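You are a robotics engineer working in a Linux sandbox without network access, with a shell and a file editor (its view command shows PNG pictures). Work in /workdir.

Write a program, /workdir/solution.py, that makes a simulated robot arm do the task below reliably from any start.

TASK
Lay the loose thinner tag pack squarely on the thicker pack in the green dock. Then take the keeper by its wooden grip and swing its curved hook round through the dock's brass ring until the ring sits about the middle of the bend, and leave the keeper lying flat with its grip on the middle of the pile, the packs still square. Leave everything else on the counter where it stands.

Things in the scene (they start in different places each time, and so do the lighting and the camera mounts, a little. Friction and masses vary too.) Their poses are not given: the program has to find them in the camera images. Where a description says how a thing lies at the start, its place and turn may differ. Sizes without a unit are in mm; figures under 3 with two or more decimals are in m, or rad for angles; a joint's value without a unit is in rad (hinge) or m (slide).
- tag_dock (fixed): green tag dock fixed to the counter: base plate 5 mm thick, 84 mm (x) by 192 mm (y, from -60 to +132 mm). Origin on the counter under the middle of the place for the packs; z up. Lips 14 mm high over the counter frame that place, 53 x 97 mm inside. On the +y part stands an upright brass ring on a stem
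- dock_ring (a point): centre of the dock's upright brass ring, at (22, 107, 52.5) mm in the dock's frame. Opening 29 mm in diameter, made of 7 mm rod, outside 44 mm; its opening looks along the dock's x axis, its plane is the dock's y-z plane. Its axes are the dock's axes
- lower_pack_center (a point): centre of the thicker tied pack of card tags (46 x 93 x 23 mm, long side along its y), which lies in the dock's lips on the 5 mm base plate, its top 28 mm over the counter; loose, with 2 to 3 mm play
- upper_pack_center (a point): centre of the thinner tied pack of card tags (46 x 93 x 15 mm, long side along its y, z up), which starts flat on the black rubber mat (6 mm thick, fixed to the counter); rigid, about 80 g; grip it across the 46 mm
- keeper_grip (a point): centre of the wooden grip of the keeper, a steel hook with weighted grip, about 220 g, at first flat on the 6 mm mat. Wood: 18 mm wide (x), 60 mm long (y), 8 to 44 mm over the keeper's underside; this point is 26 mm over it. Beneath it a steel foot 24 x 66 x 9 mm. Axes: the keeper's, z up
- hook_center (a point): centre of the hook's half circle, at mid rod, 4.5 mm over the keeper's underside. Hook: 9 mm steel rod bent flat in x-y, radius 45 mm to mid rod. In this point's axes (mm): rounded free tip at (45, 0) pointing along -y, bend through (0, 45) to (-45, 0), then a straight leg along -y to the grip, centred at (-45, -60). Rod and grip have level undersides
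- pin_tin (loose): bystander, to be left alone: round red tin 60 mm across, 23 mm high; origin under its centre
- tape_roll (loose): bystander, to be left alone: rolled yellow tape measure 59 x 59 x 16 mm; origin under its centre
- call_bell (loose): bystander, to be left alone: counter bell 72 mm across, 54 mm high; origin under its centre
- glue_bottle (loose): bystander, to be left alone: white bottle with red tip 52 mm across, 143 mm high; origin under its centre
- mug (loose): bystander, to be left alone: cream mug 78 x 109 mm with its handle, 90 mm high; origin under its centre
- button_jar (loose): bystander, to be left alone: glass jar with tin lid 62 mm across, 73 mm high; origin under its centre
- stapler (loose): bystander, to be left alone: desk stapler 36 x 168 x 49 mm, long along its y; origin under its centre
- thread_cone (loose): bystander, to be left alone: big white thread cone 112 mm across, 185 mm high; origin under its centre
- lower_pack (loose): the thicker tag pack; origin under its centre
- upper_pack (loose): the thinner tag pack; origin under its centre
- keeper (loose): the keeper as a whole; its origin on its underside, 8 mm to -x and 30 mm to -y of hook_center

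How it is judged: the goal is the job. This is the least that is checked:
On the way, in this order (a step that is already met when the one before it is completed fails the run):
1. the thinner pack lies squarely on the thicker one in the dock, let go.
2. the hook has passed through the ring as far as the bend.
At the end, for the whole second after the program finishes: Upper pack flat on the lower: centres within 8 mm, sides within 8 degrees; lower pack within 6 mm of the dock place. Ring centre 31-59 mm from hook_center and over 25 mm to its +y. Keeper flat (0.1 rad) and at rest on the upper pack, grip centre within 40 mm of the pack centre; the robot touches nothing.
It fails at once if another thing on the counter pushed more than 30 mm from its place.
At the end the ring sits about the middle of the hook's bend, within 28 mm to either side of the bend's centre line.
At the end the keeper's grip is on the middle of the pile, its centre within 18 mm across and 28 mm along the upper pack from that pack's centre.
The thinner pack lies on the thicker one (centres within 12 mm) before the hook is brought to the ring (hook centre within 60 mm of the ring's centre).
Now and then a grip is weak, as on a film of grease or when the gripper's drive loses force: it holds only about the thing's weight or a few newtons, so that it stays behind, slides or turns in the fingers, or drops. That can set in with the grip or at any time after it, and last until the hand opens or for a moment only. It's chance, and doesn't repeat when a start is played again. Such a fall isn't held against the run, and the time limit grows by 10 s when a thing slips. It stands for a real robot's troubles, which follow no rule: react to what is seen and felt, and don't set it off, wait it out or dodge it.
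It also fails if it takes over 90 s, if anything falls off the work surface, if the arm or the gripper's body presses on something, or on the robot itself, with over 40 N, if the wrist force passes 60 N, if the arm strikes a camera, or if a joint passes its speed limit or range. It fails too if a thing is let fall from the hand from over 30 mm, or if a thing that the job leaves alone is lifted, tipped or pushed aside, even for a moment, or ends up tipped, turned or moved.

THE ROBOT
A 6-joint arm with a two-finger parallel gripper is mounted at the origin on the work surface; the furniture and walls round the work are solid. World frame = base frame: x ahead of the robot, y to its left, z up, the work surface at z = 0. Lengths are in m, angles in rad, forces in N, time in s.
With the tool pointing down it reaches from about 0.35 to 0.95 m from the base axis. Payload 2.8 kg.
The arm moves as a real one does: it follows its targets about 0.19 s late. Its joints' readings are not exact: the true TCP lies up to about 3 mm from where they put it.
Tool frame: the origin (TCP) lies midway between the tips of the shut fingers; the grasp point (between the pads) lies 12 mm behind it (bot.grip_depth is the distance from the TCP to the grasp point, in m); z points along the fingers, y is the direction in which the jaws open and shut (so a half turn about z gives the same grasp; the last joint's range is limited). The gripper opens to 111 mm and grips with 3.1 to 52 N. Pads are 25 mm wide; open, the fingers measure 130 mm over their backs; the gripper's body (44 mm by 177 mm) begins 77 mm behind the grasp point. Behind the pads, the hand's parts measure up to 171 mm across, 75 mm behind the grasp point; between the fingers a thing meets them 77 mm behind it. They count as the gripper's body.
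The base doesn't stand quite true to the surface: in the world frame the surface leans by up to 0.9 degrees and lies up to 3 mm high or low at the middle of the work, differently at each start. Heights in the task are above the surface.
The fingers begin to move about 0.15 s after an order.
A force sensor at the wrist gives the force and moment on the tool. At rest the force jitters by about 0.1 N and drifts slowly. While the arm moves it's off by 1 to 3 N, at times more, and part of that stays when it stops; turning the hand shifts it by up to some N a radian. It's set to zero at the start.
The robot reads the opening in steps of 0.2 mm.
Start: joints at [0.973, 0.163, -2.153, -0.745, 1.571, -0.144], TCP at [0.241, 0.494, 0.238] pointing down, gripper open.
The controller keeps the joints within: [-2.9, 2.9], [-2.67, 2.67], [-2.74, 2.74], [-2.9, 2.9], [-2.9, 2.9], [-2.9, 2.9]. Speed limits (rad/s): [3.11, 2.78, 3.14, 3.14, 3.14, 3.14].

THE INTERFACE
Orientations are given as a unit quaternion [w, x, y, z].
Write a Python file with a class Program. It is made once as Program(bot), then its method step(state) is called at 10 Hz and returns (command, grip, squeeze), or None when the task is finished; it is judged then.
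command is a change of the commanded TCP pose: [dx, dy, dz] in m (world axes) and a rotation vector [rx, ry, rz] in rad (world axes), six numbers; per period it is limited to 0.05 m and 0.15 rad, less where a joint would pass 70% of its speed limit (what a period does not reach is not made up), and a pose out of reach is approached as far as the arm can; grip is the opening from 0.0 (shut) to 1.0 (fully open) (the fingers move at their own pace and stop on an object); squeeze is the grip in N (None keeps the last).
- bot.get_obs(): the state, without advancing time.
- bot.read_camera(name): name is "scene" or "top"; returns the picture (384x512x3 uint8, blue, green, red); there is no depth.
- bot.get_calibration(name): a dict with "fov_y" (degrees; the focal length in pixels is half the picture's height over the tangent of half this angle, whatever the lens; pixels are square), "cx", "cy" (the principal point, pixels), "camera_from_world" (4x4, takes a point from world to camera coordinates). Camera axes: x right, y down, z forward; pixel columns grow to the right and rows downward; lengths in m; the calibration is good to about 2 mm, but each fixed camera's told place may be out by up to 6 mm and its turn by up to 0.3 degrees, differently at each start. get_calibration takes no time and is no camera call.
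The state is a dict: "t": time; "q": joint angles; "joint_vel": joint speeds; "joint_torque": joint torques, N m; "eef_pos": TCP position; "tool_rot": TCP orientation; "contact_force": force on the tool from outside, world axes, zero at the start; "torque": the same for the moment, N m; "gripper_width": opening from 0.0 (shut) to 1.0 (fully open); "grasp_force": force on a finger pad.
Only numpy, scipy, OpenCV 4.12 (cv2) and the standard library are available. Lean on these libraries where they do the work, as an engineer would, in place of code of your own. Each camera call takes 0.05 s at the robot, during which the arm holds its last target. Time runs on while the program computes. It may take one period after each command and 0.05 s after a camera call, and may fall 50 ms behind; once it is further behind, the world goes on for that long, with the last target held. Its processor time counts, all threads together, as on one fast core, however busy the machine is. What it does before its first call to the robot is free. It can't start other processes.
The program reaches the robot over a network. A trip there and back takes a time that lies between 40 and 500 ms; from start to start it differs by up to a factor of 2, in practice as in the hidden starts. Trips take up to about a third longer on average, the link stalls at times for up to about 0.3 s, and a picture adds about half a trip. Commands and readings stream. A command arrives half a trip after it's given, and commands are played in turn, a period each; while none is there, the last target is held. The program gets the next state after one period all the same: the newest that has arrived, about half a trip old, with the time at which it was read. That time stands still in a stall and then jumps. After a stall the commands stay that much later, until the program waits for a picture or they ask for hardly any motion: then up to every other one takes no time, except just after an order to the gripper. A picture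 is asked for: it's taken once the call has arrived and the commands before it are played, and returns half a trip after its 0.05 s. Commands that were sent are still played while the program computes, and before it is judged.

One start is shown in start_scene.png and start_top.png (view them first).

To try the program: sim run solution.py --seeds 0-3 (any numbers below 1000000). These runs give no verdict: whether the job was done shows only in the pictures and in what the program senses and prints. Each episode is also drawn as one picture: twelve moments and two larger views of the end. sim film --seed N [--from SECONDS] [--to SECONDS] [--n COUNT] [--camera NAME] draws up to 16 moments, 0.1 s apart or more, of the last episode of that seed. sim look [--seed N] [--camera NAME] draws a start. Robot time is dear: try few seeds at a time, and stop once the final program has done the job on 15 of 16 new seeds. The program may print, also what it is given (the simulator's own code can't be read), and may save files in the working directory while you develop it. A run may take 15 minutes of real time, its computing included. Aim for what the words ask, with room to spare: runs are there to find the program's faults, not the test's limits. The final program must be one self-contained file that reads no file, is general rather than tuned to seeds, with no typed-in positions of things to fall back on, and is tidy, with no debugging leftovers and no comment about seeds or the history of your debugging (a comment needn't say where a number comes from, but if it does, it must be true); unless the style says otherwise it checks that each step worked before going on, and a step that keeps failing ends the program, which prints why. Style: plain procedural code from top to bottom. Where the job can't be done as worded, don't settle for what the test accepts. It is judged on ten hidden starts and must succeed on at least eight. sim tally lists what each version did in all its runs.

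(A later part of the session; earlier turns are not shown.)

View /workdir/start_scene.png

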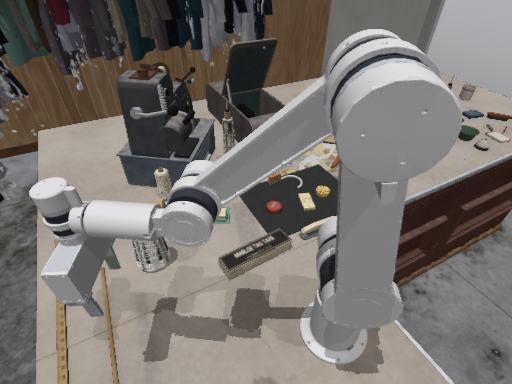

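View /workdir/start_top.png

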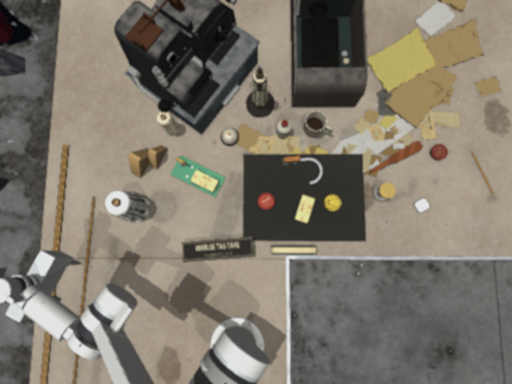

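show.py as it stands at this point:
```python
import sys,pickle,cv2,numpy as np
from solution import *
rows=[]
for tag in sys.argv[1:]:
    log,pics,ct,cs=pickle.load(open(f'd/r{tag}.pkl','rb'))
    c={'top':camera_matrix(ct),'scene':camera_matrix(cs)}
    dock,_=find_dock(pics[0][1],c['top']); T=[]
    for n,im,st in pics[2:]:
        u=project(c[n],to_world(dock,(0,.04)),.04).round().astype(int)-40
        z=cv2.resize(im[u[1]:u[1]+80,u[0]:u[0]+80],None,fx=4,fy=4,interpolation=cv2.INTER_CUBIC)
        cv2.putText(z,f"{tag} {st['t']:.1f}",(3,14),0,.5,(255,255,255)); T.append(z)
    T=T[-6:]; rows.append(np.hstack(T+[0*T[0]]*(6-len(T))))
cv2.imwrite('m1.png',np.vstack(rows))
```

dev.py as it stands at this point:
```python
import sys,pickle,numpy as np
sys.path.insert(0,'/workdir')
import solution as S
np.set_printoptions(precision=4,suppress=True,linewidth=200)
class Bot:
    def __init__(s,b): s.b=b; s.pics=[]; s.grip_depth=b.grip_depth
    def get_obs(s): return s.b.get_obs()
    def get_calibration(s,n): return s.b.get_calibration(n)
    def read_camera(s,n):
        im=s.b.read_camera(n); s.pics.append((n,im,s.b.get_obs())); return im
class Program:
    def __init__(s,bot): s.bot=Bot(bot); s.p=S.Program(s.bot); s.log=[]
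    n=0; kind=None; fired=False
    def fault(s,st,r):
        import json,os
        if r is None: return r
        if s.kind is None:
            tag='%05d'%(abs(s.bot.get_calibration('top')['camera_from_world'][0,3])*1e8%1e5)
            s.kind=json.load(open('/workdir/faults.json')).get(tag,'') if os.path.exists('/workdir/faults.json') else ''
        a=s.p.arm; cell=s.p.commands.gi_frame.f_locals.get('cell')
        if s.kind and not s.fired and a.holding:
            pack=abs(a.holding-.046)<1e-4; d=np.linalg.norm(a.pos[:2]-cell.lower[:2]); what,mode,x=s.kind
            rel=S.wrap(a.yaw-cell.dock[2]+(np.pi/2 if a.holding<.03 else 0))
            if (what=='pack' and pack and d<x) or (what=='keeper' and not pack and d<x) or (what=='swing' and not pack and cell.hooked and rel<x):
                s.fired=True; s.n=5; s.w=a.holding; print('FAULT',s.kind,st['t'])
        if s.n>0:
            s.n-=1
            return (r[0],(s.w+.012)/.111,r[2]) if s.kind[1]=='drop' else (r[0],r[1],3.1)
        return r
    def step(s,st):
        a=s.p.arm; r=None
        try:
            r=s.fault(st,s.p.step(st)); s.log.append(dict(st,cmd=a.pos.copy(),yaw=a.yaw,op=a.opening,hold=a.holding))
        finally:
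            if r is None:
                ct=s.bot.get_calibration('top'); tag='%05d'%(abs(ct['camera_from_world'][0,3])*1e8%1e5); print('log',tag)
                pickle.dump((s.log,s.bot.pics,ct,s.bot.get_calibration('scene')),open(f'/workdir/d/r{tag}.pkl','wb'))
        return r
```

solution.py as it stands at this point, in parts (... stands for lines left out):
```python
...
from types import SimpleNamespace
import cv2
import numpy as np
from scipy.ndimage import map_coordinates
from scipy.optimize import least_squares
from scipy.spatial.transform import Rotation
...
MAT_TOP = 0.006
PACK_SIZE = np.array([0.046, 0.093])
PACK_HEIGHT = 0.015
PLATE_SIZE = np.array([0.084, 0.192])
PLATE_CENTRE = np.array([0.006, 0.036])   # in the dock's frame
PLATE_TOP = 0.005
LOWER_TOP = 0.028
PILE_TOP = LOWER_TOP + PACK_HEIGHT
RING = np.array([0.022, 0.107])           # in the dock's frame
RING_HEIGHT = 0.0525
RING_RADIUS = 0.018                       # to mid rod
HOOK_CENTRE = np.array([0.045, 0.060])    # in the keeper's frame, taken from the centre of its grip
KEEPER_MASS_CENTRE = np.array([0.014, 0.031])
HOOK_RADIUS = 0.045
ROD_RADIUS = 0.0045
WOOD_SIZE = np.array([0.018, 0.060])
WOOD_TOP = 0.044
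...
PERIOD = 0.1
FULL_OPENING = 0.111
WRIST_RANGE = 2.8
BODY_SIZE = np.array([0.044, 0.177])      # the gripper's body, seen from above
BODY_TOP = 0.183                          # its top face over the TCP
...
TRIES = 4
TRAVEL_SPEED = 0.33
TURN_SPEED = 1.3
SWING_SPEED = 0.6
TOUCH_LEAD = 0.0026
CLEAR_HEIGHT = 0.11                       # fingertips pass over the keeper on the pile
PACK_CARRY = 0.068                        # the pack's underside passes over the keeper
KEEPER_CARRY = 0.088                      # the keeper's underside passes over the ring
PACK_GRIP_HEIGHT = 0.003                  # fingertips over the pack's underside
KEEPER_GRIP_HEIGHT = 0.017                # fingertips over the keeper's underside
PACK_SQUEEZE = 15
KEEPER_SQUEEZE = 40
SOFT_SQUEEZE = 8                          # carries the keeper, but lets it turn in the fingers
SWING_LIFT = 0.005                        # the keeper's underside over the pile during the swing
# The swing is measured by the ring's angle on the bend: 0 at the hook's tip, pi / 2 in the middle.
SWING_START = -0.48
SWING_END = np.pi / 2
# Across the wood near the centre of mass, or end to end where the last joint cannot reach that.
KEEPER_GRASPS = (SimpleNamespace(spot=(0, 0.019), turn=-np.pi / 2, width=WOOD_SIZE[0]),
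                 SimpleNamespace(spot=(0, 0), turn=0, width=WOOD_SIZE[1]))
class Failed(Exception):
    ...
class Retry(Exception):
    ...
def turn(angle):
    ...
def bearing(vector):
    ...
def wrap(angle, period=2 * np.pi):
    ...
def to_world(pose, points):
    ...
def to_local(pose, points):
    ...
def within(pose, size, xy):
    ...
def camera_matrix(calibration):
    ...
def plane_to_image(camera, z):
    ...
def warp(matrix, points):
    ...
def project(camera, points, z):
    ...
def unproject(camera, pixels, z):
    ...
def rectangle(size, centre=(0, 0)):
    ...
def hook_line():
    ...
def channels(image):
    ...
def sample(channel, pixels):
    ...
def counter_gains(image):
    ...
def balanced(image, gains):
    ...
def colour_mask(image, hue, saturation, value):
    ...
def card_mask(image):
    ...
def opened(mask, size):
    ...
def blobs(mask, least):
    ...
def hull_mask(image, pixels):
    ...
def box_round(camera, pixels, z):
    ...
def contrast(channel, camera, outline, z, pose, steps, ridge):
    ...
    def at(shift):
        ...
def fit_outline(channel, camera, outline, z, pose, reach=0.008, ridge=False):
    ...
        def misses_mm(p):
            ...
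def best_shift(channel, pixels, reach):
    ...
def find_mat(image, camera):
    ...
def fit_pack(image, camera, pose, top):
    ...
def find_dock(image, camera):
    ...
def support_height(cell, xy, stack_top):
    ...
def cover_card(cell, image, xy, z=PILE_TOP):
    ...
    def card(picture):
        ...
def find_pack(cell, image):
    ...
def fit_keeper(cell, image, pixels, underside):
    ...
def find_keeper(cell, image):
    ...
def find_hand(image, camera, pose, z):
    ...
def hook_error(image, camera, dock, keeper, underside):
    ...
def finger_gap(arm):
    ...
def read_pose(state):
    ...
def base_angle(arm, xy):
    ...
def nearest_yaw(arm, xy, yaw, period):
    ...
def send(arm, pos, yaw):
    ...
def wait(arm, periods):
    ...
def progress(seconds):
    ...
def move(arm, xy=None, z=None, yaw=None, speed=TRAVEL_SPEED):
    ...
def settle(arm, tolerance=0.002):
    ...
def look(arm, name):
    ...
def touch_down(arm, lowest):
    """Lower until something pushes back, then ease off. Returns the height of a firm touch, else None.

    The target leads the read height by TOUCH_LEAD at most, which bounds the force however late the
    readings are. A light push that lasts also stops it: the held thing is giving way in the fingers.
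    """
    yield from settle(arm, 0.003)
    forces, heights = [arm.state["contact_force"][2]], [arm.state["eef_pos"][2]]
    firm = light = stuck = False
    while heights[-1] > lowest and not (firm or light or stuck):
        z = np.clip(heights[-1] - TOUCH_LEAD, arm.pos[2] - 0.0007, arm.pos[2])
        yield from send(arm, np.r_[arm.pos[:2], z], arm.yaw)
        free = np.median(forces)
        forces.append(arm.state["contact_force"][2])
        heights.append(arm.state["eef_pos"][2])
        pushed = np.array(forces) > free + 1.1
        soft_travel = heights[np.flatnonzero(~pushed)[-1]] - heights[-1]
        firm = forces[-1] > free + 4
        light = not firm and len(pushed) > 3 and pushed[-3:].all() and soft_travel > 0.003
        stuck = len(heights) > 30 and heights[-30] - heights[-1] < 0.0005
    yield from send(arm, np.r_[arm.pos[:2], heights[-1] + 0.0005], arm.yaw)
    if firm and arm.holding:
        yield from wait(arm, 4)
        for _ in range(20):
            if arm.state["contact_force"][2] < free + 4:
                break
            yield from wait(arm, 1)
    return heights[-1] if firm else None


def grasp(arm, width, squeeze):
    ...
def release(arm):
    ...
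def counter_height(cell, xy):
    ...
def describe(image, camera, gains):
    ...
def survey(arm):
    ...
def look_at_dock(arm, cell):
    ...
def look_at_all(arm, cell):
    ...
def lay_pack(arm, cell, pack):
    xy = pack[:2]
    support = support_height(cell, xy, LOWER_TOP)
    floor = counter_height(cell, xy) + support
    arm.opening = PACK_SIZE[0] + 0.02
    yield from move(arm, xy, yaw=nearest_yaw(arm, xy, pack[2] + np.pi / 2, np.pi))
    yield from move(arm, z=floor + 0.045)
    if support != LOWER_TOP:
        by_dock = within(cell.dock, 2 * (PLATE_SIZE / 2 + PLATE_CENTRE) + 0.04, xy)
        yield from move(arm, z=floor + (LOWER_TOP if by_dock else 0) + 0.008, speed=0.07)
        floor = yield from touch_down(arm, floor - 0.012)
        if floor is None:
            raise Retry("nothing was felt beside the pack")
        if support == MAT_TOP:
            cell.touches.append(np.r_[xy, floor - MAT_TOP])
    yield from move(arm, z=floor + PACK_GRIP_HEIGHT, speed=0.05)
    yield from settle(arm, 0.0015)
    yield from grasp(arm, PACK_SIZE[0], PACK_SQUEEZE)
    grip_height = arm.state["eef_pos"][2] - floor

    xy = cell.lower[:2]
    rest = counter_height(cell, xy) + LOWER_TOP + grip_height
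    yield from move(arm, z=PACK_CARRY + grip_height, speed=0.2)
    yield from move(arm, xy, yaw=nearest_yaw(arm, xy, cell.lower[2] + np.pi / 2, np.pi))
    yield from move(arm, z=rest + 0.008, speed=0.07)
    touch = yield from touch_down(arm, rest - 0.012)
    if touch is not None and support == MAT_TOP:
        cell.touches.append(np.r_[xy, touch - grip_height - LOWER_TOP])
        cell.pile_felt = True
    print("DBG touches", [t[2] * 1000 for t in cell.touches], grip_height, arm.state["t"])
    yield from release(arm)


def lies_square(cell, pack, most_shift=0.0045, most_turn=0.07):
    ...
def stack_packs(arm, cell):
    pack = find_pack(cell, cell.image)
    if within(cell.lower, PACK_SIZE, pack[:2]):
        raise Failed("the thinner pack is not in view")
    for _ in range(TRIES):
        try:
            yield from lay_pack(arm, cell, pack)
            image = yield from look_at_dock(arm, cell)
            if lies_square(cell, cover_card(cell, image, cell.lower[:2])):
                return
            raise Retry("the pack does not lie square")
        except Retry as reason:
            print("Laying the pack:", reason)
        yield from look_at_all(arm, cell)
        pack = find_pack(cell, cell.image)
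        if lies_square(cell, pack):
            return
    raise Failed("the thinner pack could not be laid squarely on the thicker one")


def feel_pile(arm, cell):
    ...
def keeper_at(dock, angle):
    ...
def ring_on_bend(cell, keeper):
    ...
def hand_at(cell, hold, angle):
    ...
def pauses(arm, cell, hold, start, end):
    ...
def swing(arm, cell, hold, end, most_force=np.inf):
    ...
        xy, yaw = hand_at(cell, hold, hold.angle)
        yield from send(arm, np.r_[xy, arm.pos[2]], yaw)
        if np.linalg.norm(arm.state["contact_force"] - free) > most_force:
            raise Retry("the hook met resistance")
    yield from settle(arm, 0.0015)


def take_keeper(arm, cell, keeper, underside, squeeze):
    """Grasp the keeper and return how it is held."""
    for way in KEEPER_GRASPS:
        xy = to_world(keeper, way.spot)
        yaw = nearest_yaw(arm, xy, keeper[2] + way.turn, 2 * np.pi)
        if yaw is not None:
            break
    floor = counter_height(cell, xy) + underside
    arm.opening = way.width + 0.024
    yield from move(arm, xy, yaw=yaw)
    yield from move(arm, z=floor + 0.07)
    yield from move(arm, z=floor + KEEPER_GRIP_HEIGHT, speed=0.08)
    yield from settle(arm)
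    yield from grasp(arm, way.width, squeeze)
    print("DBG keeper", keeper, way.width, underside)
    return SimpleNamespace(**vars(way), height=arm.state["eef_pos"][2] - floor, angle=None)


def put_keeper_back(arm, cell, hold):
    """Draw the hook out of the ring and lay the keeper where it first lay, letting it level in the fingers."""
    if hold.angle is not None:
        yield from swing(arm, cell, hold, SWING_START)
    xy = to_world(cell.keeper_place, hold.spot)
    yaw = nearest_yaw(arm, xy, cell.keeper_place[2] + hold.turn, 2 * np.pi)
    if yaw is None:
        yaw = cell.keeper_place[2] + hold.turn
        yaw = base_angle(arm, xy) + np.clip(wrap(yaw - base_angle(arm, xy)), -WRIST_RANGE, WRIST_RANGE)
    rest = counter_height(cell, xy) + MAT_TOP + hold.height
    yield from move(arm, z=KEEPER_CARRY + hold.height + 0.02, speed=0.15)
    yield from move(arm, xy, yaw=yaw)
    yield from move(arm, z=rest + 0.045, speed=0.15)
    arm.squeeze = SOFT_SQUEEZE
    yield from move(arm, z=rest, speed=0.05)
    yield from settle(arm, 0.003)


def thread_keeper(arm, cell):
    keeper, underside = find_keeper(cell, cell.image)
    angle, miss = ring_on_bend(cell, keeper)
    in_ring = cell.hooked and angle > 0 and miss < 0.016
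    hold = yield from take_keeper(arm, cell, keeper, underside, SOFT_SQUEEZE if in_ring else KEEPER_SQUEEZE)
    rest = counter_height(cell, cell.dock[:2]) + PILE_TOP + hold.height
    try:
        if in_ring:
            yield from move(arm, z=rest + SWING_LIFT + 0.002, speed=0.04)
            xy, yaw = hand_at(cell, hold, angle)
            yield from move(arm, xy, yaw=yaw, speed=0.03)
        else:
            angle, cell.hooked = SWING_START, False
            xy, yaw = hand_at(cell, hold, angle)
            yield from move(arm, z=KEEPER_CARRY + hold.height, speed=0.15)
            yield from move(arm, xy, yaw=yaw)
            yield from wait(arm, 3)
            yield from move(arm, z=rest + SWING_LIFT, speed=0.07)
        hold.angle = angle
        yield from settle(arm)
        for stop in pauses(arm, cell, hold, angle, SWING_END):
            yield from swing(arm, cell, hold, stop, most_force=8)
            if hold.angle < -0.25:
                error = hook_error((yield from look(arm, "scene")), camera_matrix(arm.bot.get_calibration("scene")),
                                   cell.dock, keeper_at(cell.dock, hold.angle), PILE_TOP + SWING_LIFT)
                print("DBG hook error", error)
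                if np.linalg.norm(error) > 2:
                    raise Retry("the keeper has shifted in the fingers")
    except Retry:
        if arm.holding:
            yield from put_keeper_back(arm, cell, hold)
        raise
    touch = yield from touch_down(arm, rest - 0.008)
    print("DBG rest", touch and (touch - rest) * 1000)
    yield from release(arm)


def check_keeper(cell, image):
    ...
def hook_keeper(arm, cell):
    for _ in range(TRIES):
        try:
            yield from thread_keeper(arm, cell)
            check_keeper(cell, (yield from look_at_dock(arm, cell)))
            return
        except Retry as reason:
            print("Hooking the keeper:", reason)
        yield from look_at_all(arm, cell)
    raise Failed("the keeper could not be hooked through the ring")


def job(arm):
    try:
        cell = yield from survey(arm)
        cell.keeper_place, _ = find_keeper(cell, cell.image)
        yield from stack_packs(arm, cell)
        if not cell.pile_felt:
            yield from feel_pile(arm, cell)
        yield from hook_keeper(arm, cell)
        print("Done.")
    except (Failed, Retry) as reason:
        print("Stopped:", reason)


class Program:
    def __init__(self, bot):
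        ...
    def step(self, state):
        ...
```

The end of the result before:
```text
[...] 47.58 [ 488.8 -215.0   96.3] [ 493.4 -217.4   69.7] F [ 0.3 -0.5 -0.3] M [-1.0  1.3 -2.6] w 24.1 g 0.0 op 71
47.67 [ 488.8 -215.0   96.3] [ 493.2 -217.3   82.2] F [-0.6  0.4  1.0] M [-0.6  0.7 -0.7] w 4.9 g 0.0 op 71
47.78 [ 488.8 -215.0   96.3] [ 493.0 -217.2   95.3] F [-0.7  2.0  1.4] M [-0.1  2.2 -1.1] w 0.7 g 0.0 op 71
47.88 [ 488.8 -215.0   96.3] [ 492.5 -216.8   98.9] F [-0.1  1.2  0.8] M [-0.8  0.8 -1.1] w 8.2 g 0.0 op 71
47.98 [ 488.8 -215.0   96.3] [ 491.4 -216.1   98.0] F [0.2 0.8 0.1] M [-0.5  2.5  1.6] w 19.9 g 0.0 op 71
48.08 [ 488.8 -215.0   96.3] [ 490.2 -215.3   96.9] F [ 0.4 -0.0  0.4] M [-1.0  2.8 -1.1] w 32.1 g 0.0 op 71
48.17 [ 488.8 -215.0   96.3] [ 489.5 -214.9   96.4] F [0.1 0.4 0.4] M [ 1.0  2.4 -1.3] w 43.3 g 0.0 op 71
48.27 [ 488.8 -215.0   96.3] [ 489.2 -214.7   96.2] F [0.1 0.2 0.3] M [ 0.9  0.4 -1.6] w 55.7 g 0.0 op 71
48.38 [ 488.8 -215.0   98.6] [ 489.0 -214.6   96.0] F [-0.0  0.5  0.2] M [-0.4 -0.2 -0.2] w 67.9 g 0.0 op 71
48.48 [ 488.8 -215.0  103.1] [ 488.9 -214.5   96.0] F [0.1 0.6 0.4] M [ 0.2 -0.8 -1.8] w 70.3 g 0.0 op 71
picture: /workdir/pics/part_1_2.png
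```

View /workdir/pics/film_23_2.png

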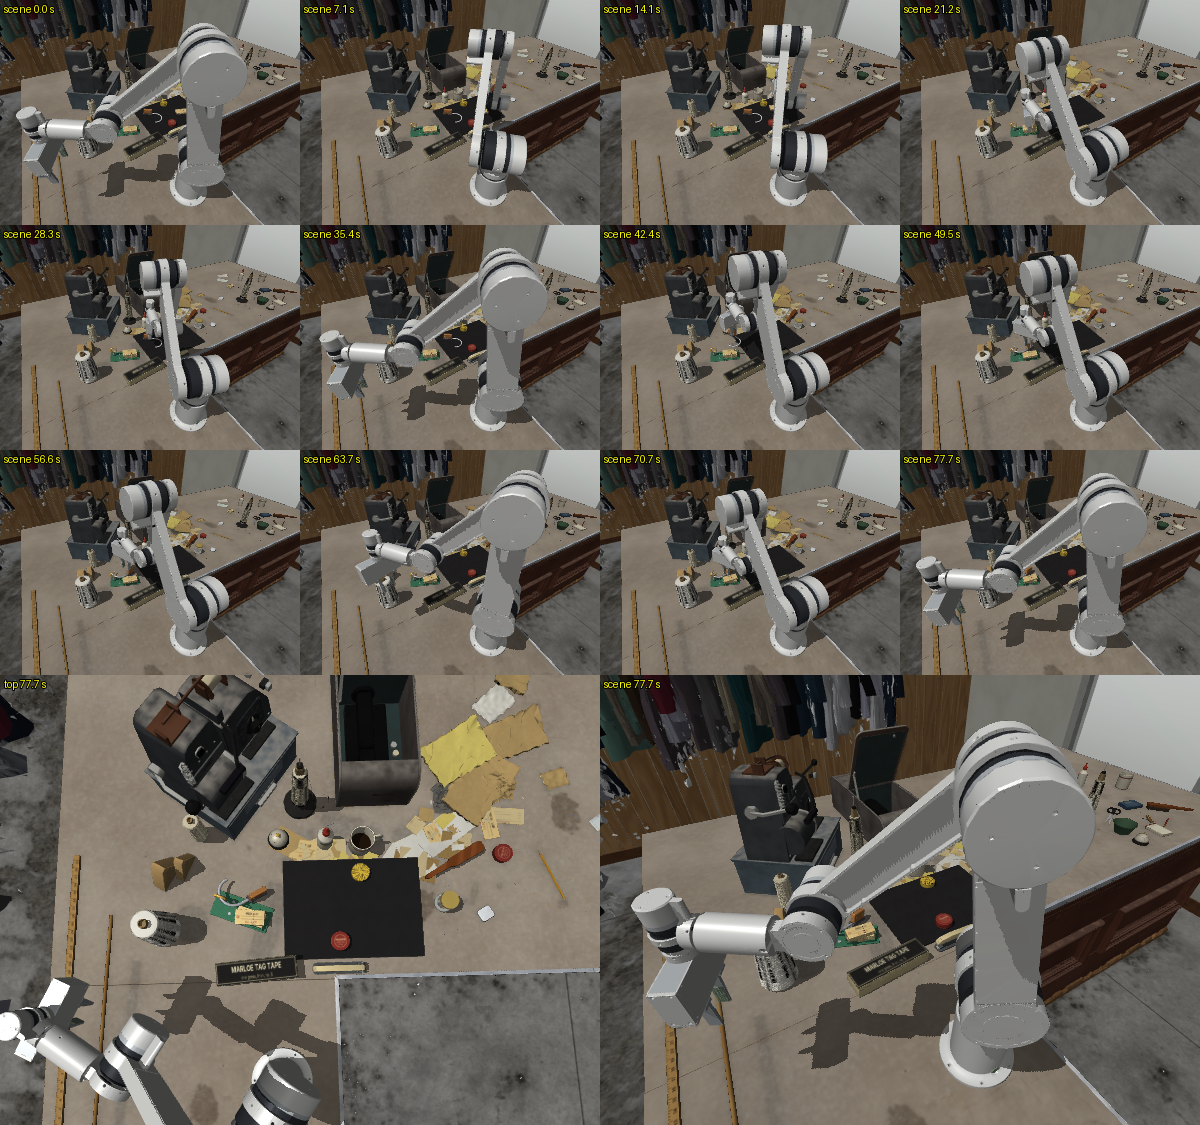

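```bash
cd /workdir; python3 - <<'E'
s=open('solution.py').read()
def rep(a,b):
    global s
    assert s.count(a)==1,a
    s=s.replace(a,b)
rep("soft_travel > 0.003","soft_travel > 0.002")
rep("PACK_GRIP_HEIGHT = 0.003 ","PACK_GRIP_HEIGHT = 0.0035")
rep("KEEPER_CARRY = 0.088","KEEPER_CARRY = 0.092")
rep("SOFT_SQUEEZE = 8 ","SOFT_SQUEEZE = 6 ")
rep('''SWING_LIFT =''','''HANGING_HEIGHT = 0.011                    # underside of the grip while the hook hangs in the ring
SWING_LIFT =''')
rep('''    arm.opening = PACK_SIZE[0] + 0.02
''','''    by_dock = within(cell.dock, PLATE_SIZE + 2 * PLATE_CENTRE + 0.04, xy)
    arm.opening = PACK_SIZE[0] + 0.02
''')
rep('''        by_dock = within(cell.dock, 2 * (PLATE_SIZE / 2 + PLATE_CENTRE) + 0.04, xy)
''','')
rep("if touch is not None and support == MAT_TOP:","if touch is not None and not by_dock:")
rep("        if support == MAT_TOP:\n","        if support == MAT_TOP and not by_dock:\n")
a=s.index("def take_keeper"); b=s.index("def put_keeper_back")
s=s[:a]+'''def take_keeper(arm, cell, keeper, underside, hanging):
    """Grasp the keeper and return how it is held. One that hangs aslant in the ring is felt for."""
    for way in KEEPER_GRASPS:
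        spot = (0, 0) if hanging else way.spot
        xy = to_world(keeper, spot)
        yaw = nearest_yaw(arm, xy, keeper[2] + way.turn, 2 * np.pi)
        if yaw is not None:
            break
    floor = counter_height(cell, xy) + (HANGING_HEIGHT if hanging else underside)
    arm.opening = way.width + 0.024
    yield from move(arm, xy, yaw=yaw)
    yield from move(arm, z=floor + 0.07)
    if hanging:
        yield from move(arm, z=floor + 0.037, speed=0.08)
        touch = yield from touch_down(arm, floor + KEEPER_GRIP_HEIGHT + 0.002)
        if touch is not None:
            yield from move(arm, z=touch + 0.002)
    else:
        yield from move(arm, z=floor + KEEPER_GRIP_HEIGHT, speed=0.08)
    yield from settle(arm)
    yield from grasp(arm, way.width, KEEPER_SQUEEZE)
    print("DBG keeper", keeper, way.width, underside, hanging, arm.state["eef_pos"][2] - floor)
    return SimpleNamespace(spot=spot, turn=way.turn, height=arm.state["eef_pos"][2] - floor, angle=None)


'''+s[b:]
rep('''    hold = yield from take_keeper(arm, cell, keeper, underside, SOFT_SQUEEZE if in_ring else KEEPER_SQUEEZE)
''','''    hanging = in_ring and underside != PILE_TOP
    hold = yield from take_keeper(arm, cell, keeper, underside, hanging)
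''')
rep('''            yield from move(arm, z=rest + SWING_LIFT + 0.002, speed=0.04)
''','''            arm.squeeze = SOFT_SQUEEZE if hanging else KEEPER_SQUEEZE
            yield from move(arm, z=rest + SWING_LIFT + (0.006 if hanging else 0), speed=0.04)
''')
rep('''        yield from look_at_all(arm, cell)
    raise Failed("the keeper could''','''        yield from look_at_all(arm, cell)
        keeper_on_pile = find_keeper(cell, cell.image)[1] == PILE_TOP
        if not keeper_on_pile and not lies_square(cell, find_pack(cell, cell.image), 0.006, 0.1):
            print("The thinner pack has been knocked askew.")
            yield from stack_packs(arm, cell)
            yield from look_at_all(arm, cell)
    raise Failed("the keeper could''')
rep('''    if within(cell.lower, PACK_SIZE, pack[:2]):
        raise Failed("the thinner pack is not in view")
''','')
rep('''        cell.keeper_place, _ =''','''        if within(cell.lower, PACK_SIZE, find_pack(cell, cell.image)[:2]):
            raise Failed("the thinner pack is not in view")
        cell.keeper_place, _ =''')
open('solution.py','w').write(s)
s=open('dev.py').read()
rep("s.n=5;","s.n=1 if mode=='blip' else 5;")
rep("            return (r[0],(s.w","            if s.kind[1]=='blip': return (r[0],(s.w+.0003)/.111,r[2])\n            return (r[0],(s.w")
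open('dev.py','w').write(s)
E
echo '{"03160":["swing","drop",1.3],"65653":["swing","drop",1.1],"69283":["keeper","blip",0.14],"57354":["pack","drop",0.03]}' > faults.json; sim run dev.py --seeds 1-4; python3 show.py 03160 65653 69283 57354
```

View /workdir/m1.png

```text
seed 1: ran (65.31 s, 0.52 s of it while the program computed)
  peaks (forces smoothed over 0.04 s; joint_speed as a share of its limit): {'wrist_N': 37.64, 'joint_speed': 0.51}
  printed:
    DBG hand [-2.5717  7.1498] 1.0
    DBG touches [np.float64(-1.1187042572219121), np.float64(-1.3201909290358507)] 0.004164061271376612 19.4583
    DBG pile [0.7563 1.2954] 0.0
    DBG keeper [ 0.4887 -0.215  -2.3281] 0.06 0.006 False 0.018067249875240724
    DBG hook error [-1.    0.75]
    FAULT ['swing', 'drop', 1.3] 36.025
    Hooking the keeper: the thing slipped out of the fingers
    DBG pile [-2.5907  1.5126] 2.9999999999999916
    DBG keeper [0.6054 0.2394 1.4316] 0.018 0.0 True 0.017791033877478584
    DBG rest 2.9151630243125783
    DBG final [ 2.8553 -5.9265] 87.1084815722614 0.07019302560440366
    DBG pile [-2.5907  1.5126] 6.000000000000009
    Done.
    log 03160
seed 2: ran (87.39 s, 0.72 s of it while the program computed)
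  peaks (forces smoothed over 0.04 s; joint_speed as a share of its limit): {'wrist_N': 42.15, 'joint_speed': 0.52}
  printed:
    DBG hand [6.364  1.7289] 1.0
    DBG touches [np.float64(-3.892853659854319), np.float64(-0.305407312088439)] 0.004147874975656992 21.65
    DBG pile [0. 0.] 0.0
    DBG keeper [ 0.5928 -0.1002 -3.7464] 0.018 0.006 False 0.017573739137087284
    DBG hook error [-0.75  0.75]
    FAULT ['swing', 'drop', 1.1] 37.3583
    Hooking the keeper: the thing slipped out of the fingers
    DBG pile [-16.1554   0.0403] 6.000000000000009
    The thinner pack has been knocked askew.
    DBG touches [np.float64(-3.892853659854319), np.float64(-0.305407312088439)] 0.004254935651692566 54.275
    DBG pile [0. 0.] 0.0
    DBG keeper [0.5707 0.066  0.5003] 0.018 0.0 True 0.018996203809170116
    DBG rest -0.2655946569591547
    DBG final [-0.2173 -7.7823] 88.88557076117321 2.134738587383979
    DBG pile [ -0.8606 -10.0254] 9.0
    Stopped: the keeper is in place, but the packs are no longer square
    log 65653
seed 3: ran (71.78 s, 0.68 s of it while the program computed)
  peaks (forces smoothed over 0.04 s; joint_speed as a share of its limit): {'wrist_N': 26.92, 'joint_speed': 0.34}
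  printed:
    DBG hand [ 2.5092 -3.0211] 1.0
    DBG touches [np.float64(-4.698196084171831), np.float64(-3.1786713233287327)] 0.004165639493247698 21.5333
    DBG pile [-1.3933  0.5556] 0.0
    DBG keeper [ 0.5811 -0.0938  2.0481] 0.018 0.006 False 0.017570406876444428
    Hooking the keeper: the thing slipped out of the fingers
    DBG pile [-1.3933  0.5556] 0.0
    DBG keeper [ 0.5819 -0.0949  2.0571] 0.018 0.006 False 0.017529388826320588
    Hooking the keeper: the thing slipped out of the fingers
    DBG pile [-1.3933  0.5556] 0.0
    DBG keeper [ 0.5821 -0.1023  2.0475] 0.018 0.006 False 0.017499960121400947
    FAULT ['keeper', 'blip', 0.14] 52.8167
    DBG hook error [0.  0.5]
    DBG rest -2.2538098780041995
    DBG final [-1.4081 -0.6483] 91.68670065293027 3.8624134099466483
    DBG pile [-1.3933  0.5556] 0.0
    Done.
    log 69283
seed 4: ran (82.77 s, 0.54 s of it while the program computed)
  peaks (forces smoothed over 0.04 s; joint_speed as a share of its limit): {'wrist_N': 47.13, 'joint_speed': 0.39}
  printed:
    DBG hand [-3.9222  2.5544] 1.0
    FAULT ['pack', 'drop', 0.03] 12.0333
    Laying the pack: the thing slipped out of the fingers
    DBG pile [ 74.7458 -15.9   ] 0.6302026312746065
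    DBG touches [np.float64(2.713546451766181), np.float64(6.894931109222232)] 0.004152848324198068 30.3333
    DBG pile [ 0.8045 -4.6747] 0.0
    Laying the pack: the pack does not lie square
    DBG pile [ 0.8045 -4.6747] 0.0
    DBG touches [np.float64(2.713546451766181), np.float64(6.894931109222232)] 0.0038099487142800384 50.3
    DBG pile [1.322  0.7088] 0.0
    DBG keeper [ 0.4626 -0.2987 -2.4968] 0.06 0.006 False 0.01760698755321738
    DBG hook error [-0.25 -1.5 ]
    DBG rest -7.550446349671058
    DBG final [-1.763  -4.9694] 89.05174186212314 0.8887585471591477
    DBG pile [ 0.7088 -1.322 ] 0.0
    Done.
    log 57354
seed 1 drawn, picture: /workdir/pics/film_27_1.png
seed 2 drawn, picture: /workdir/pics/film_27_2.png
seed 3 drawn, picture: /workdir/pics/film_27_3.png
seed 4 drawn, picture: /workdir/pics/film_27_4.png
4 run
```

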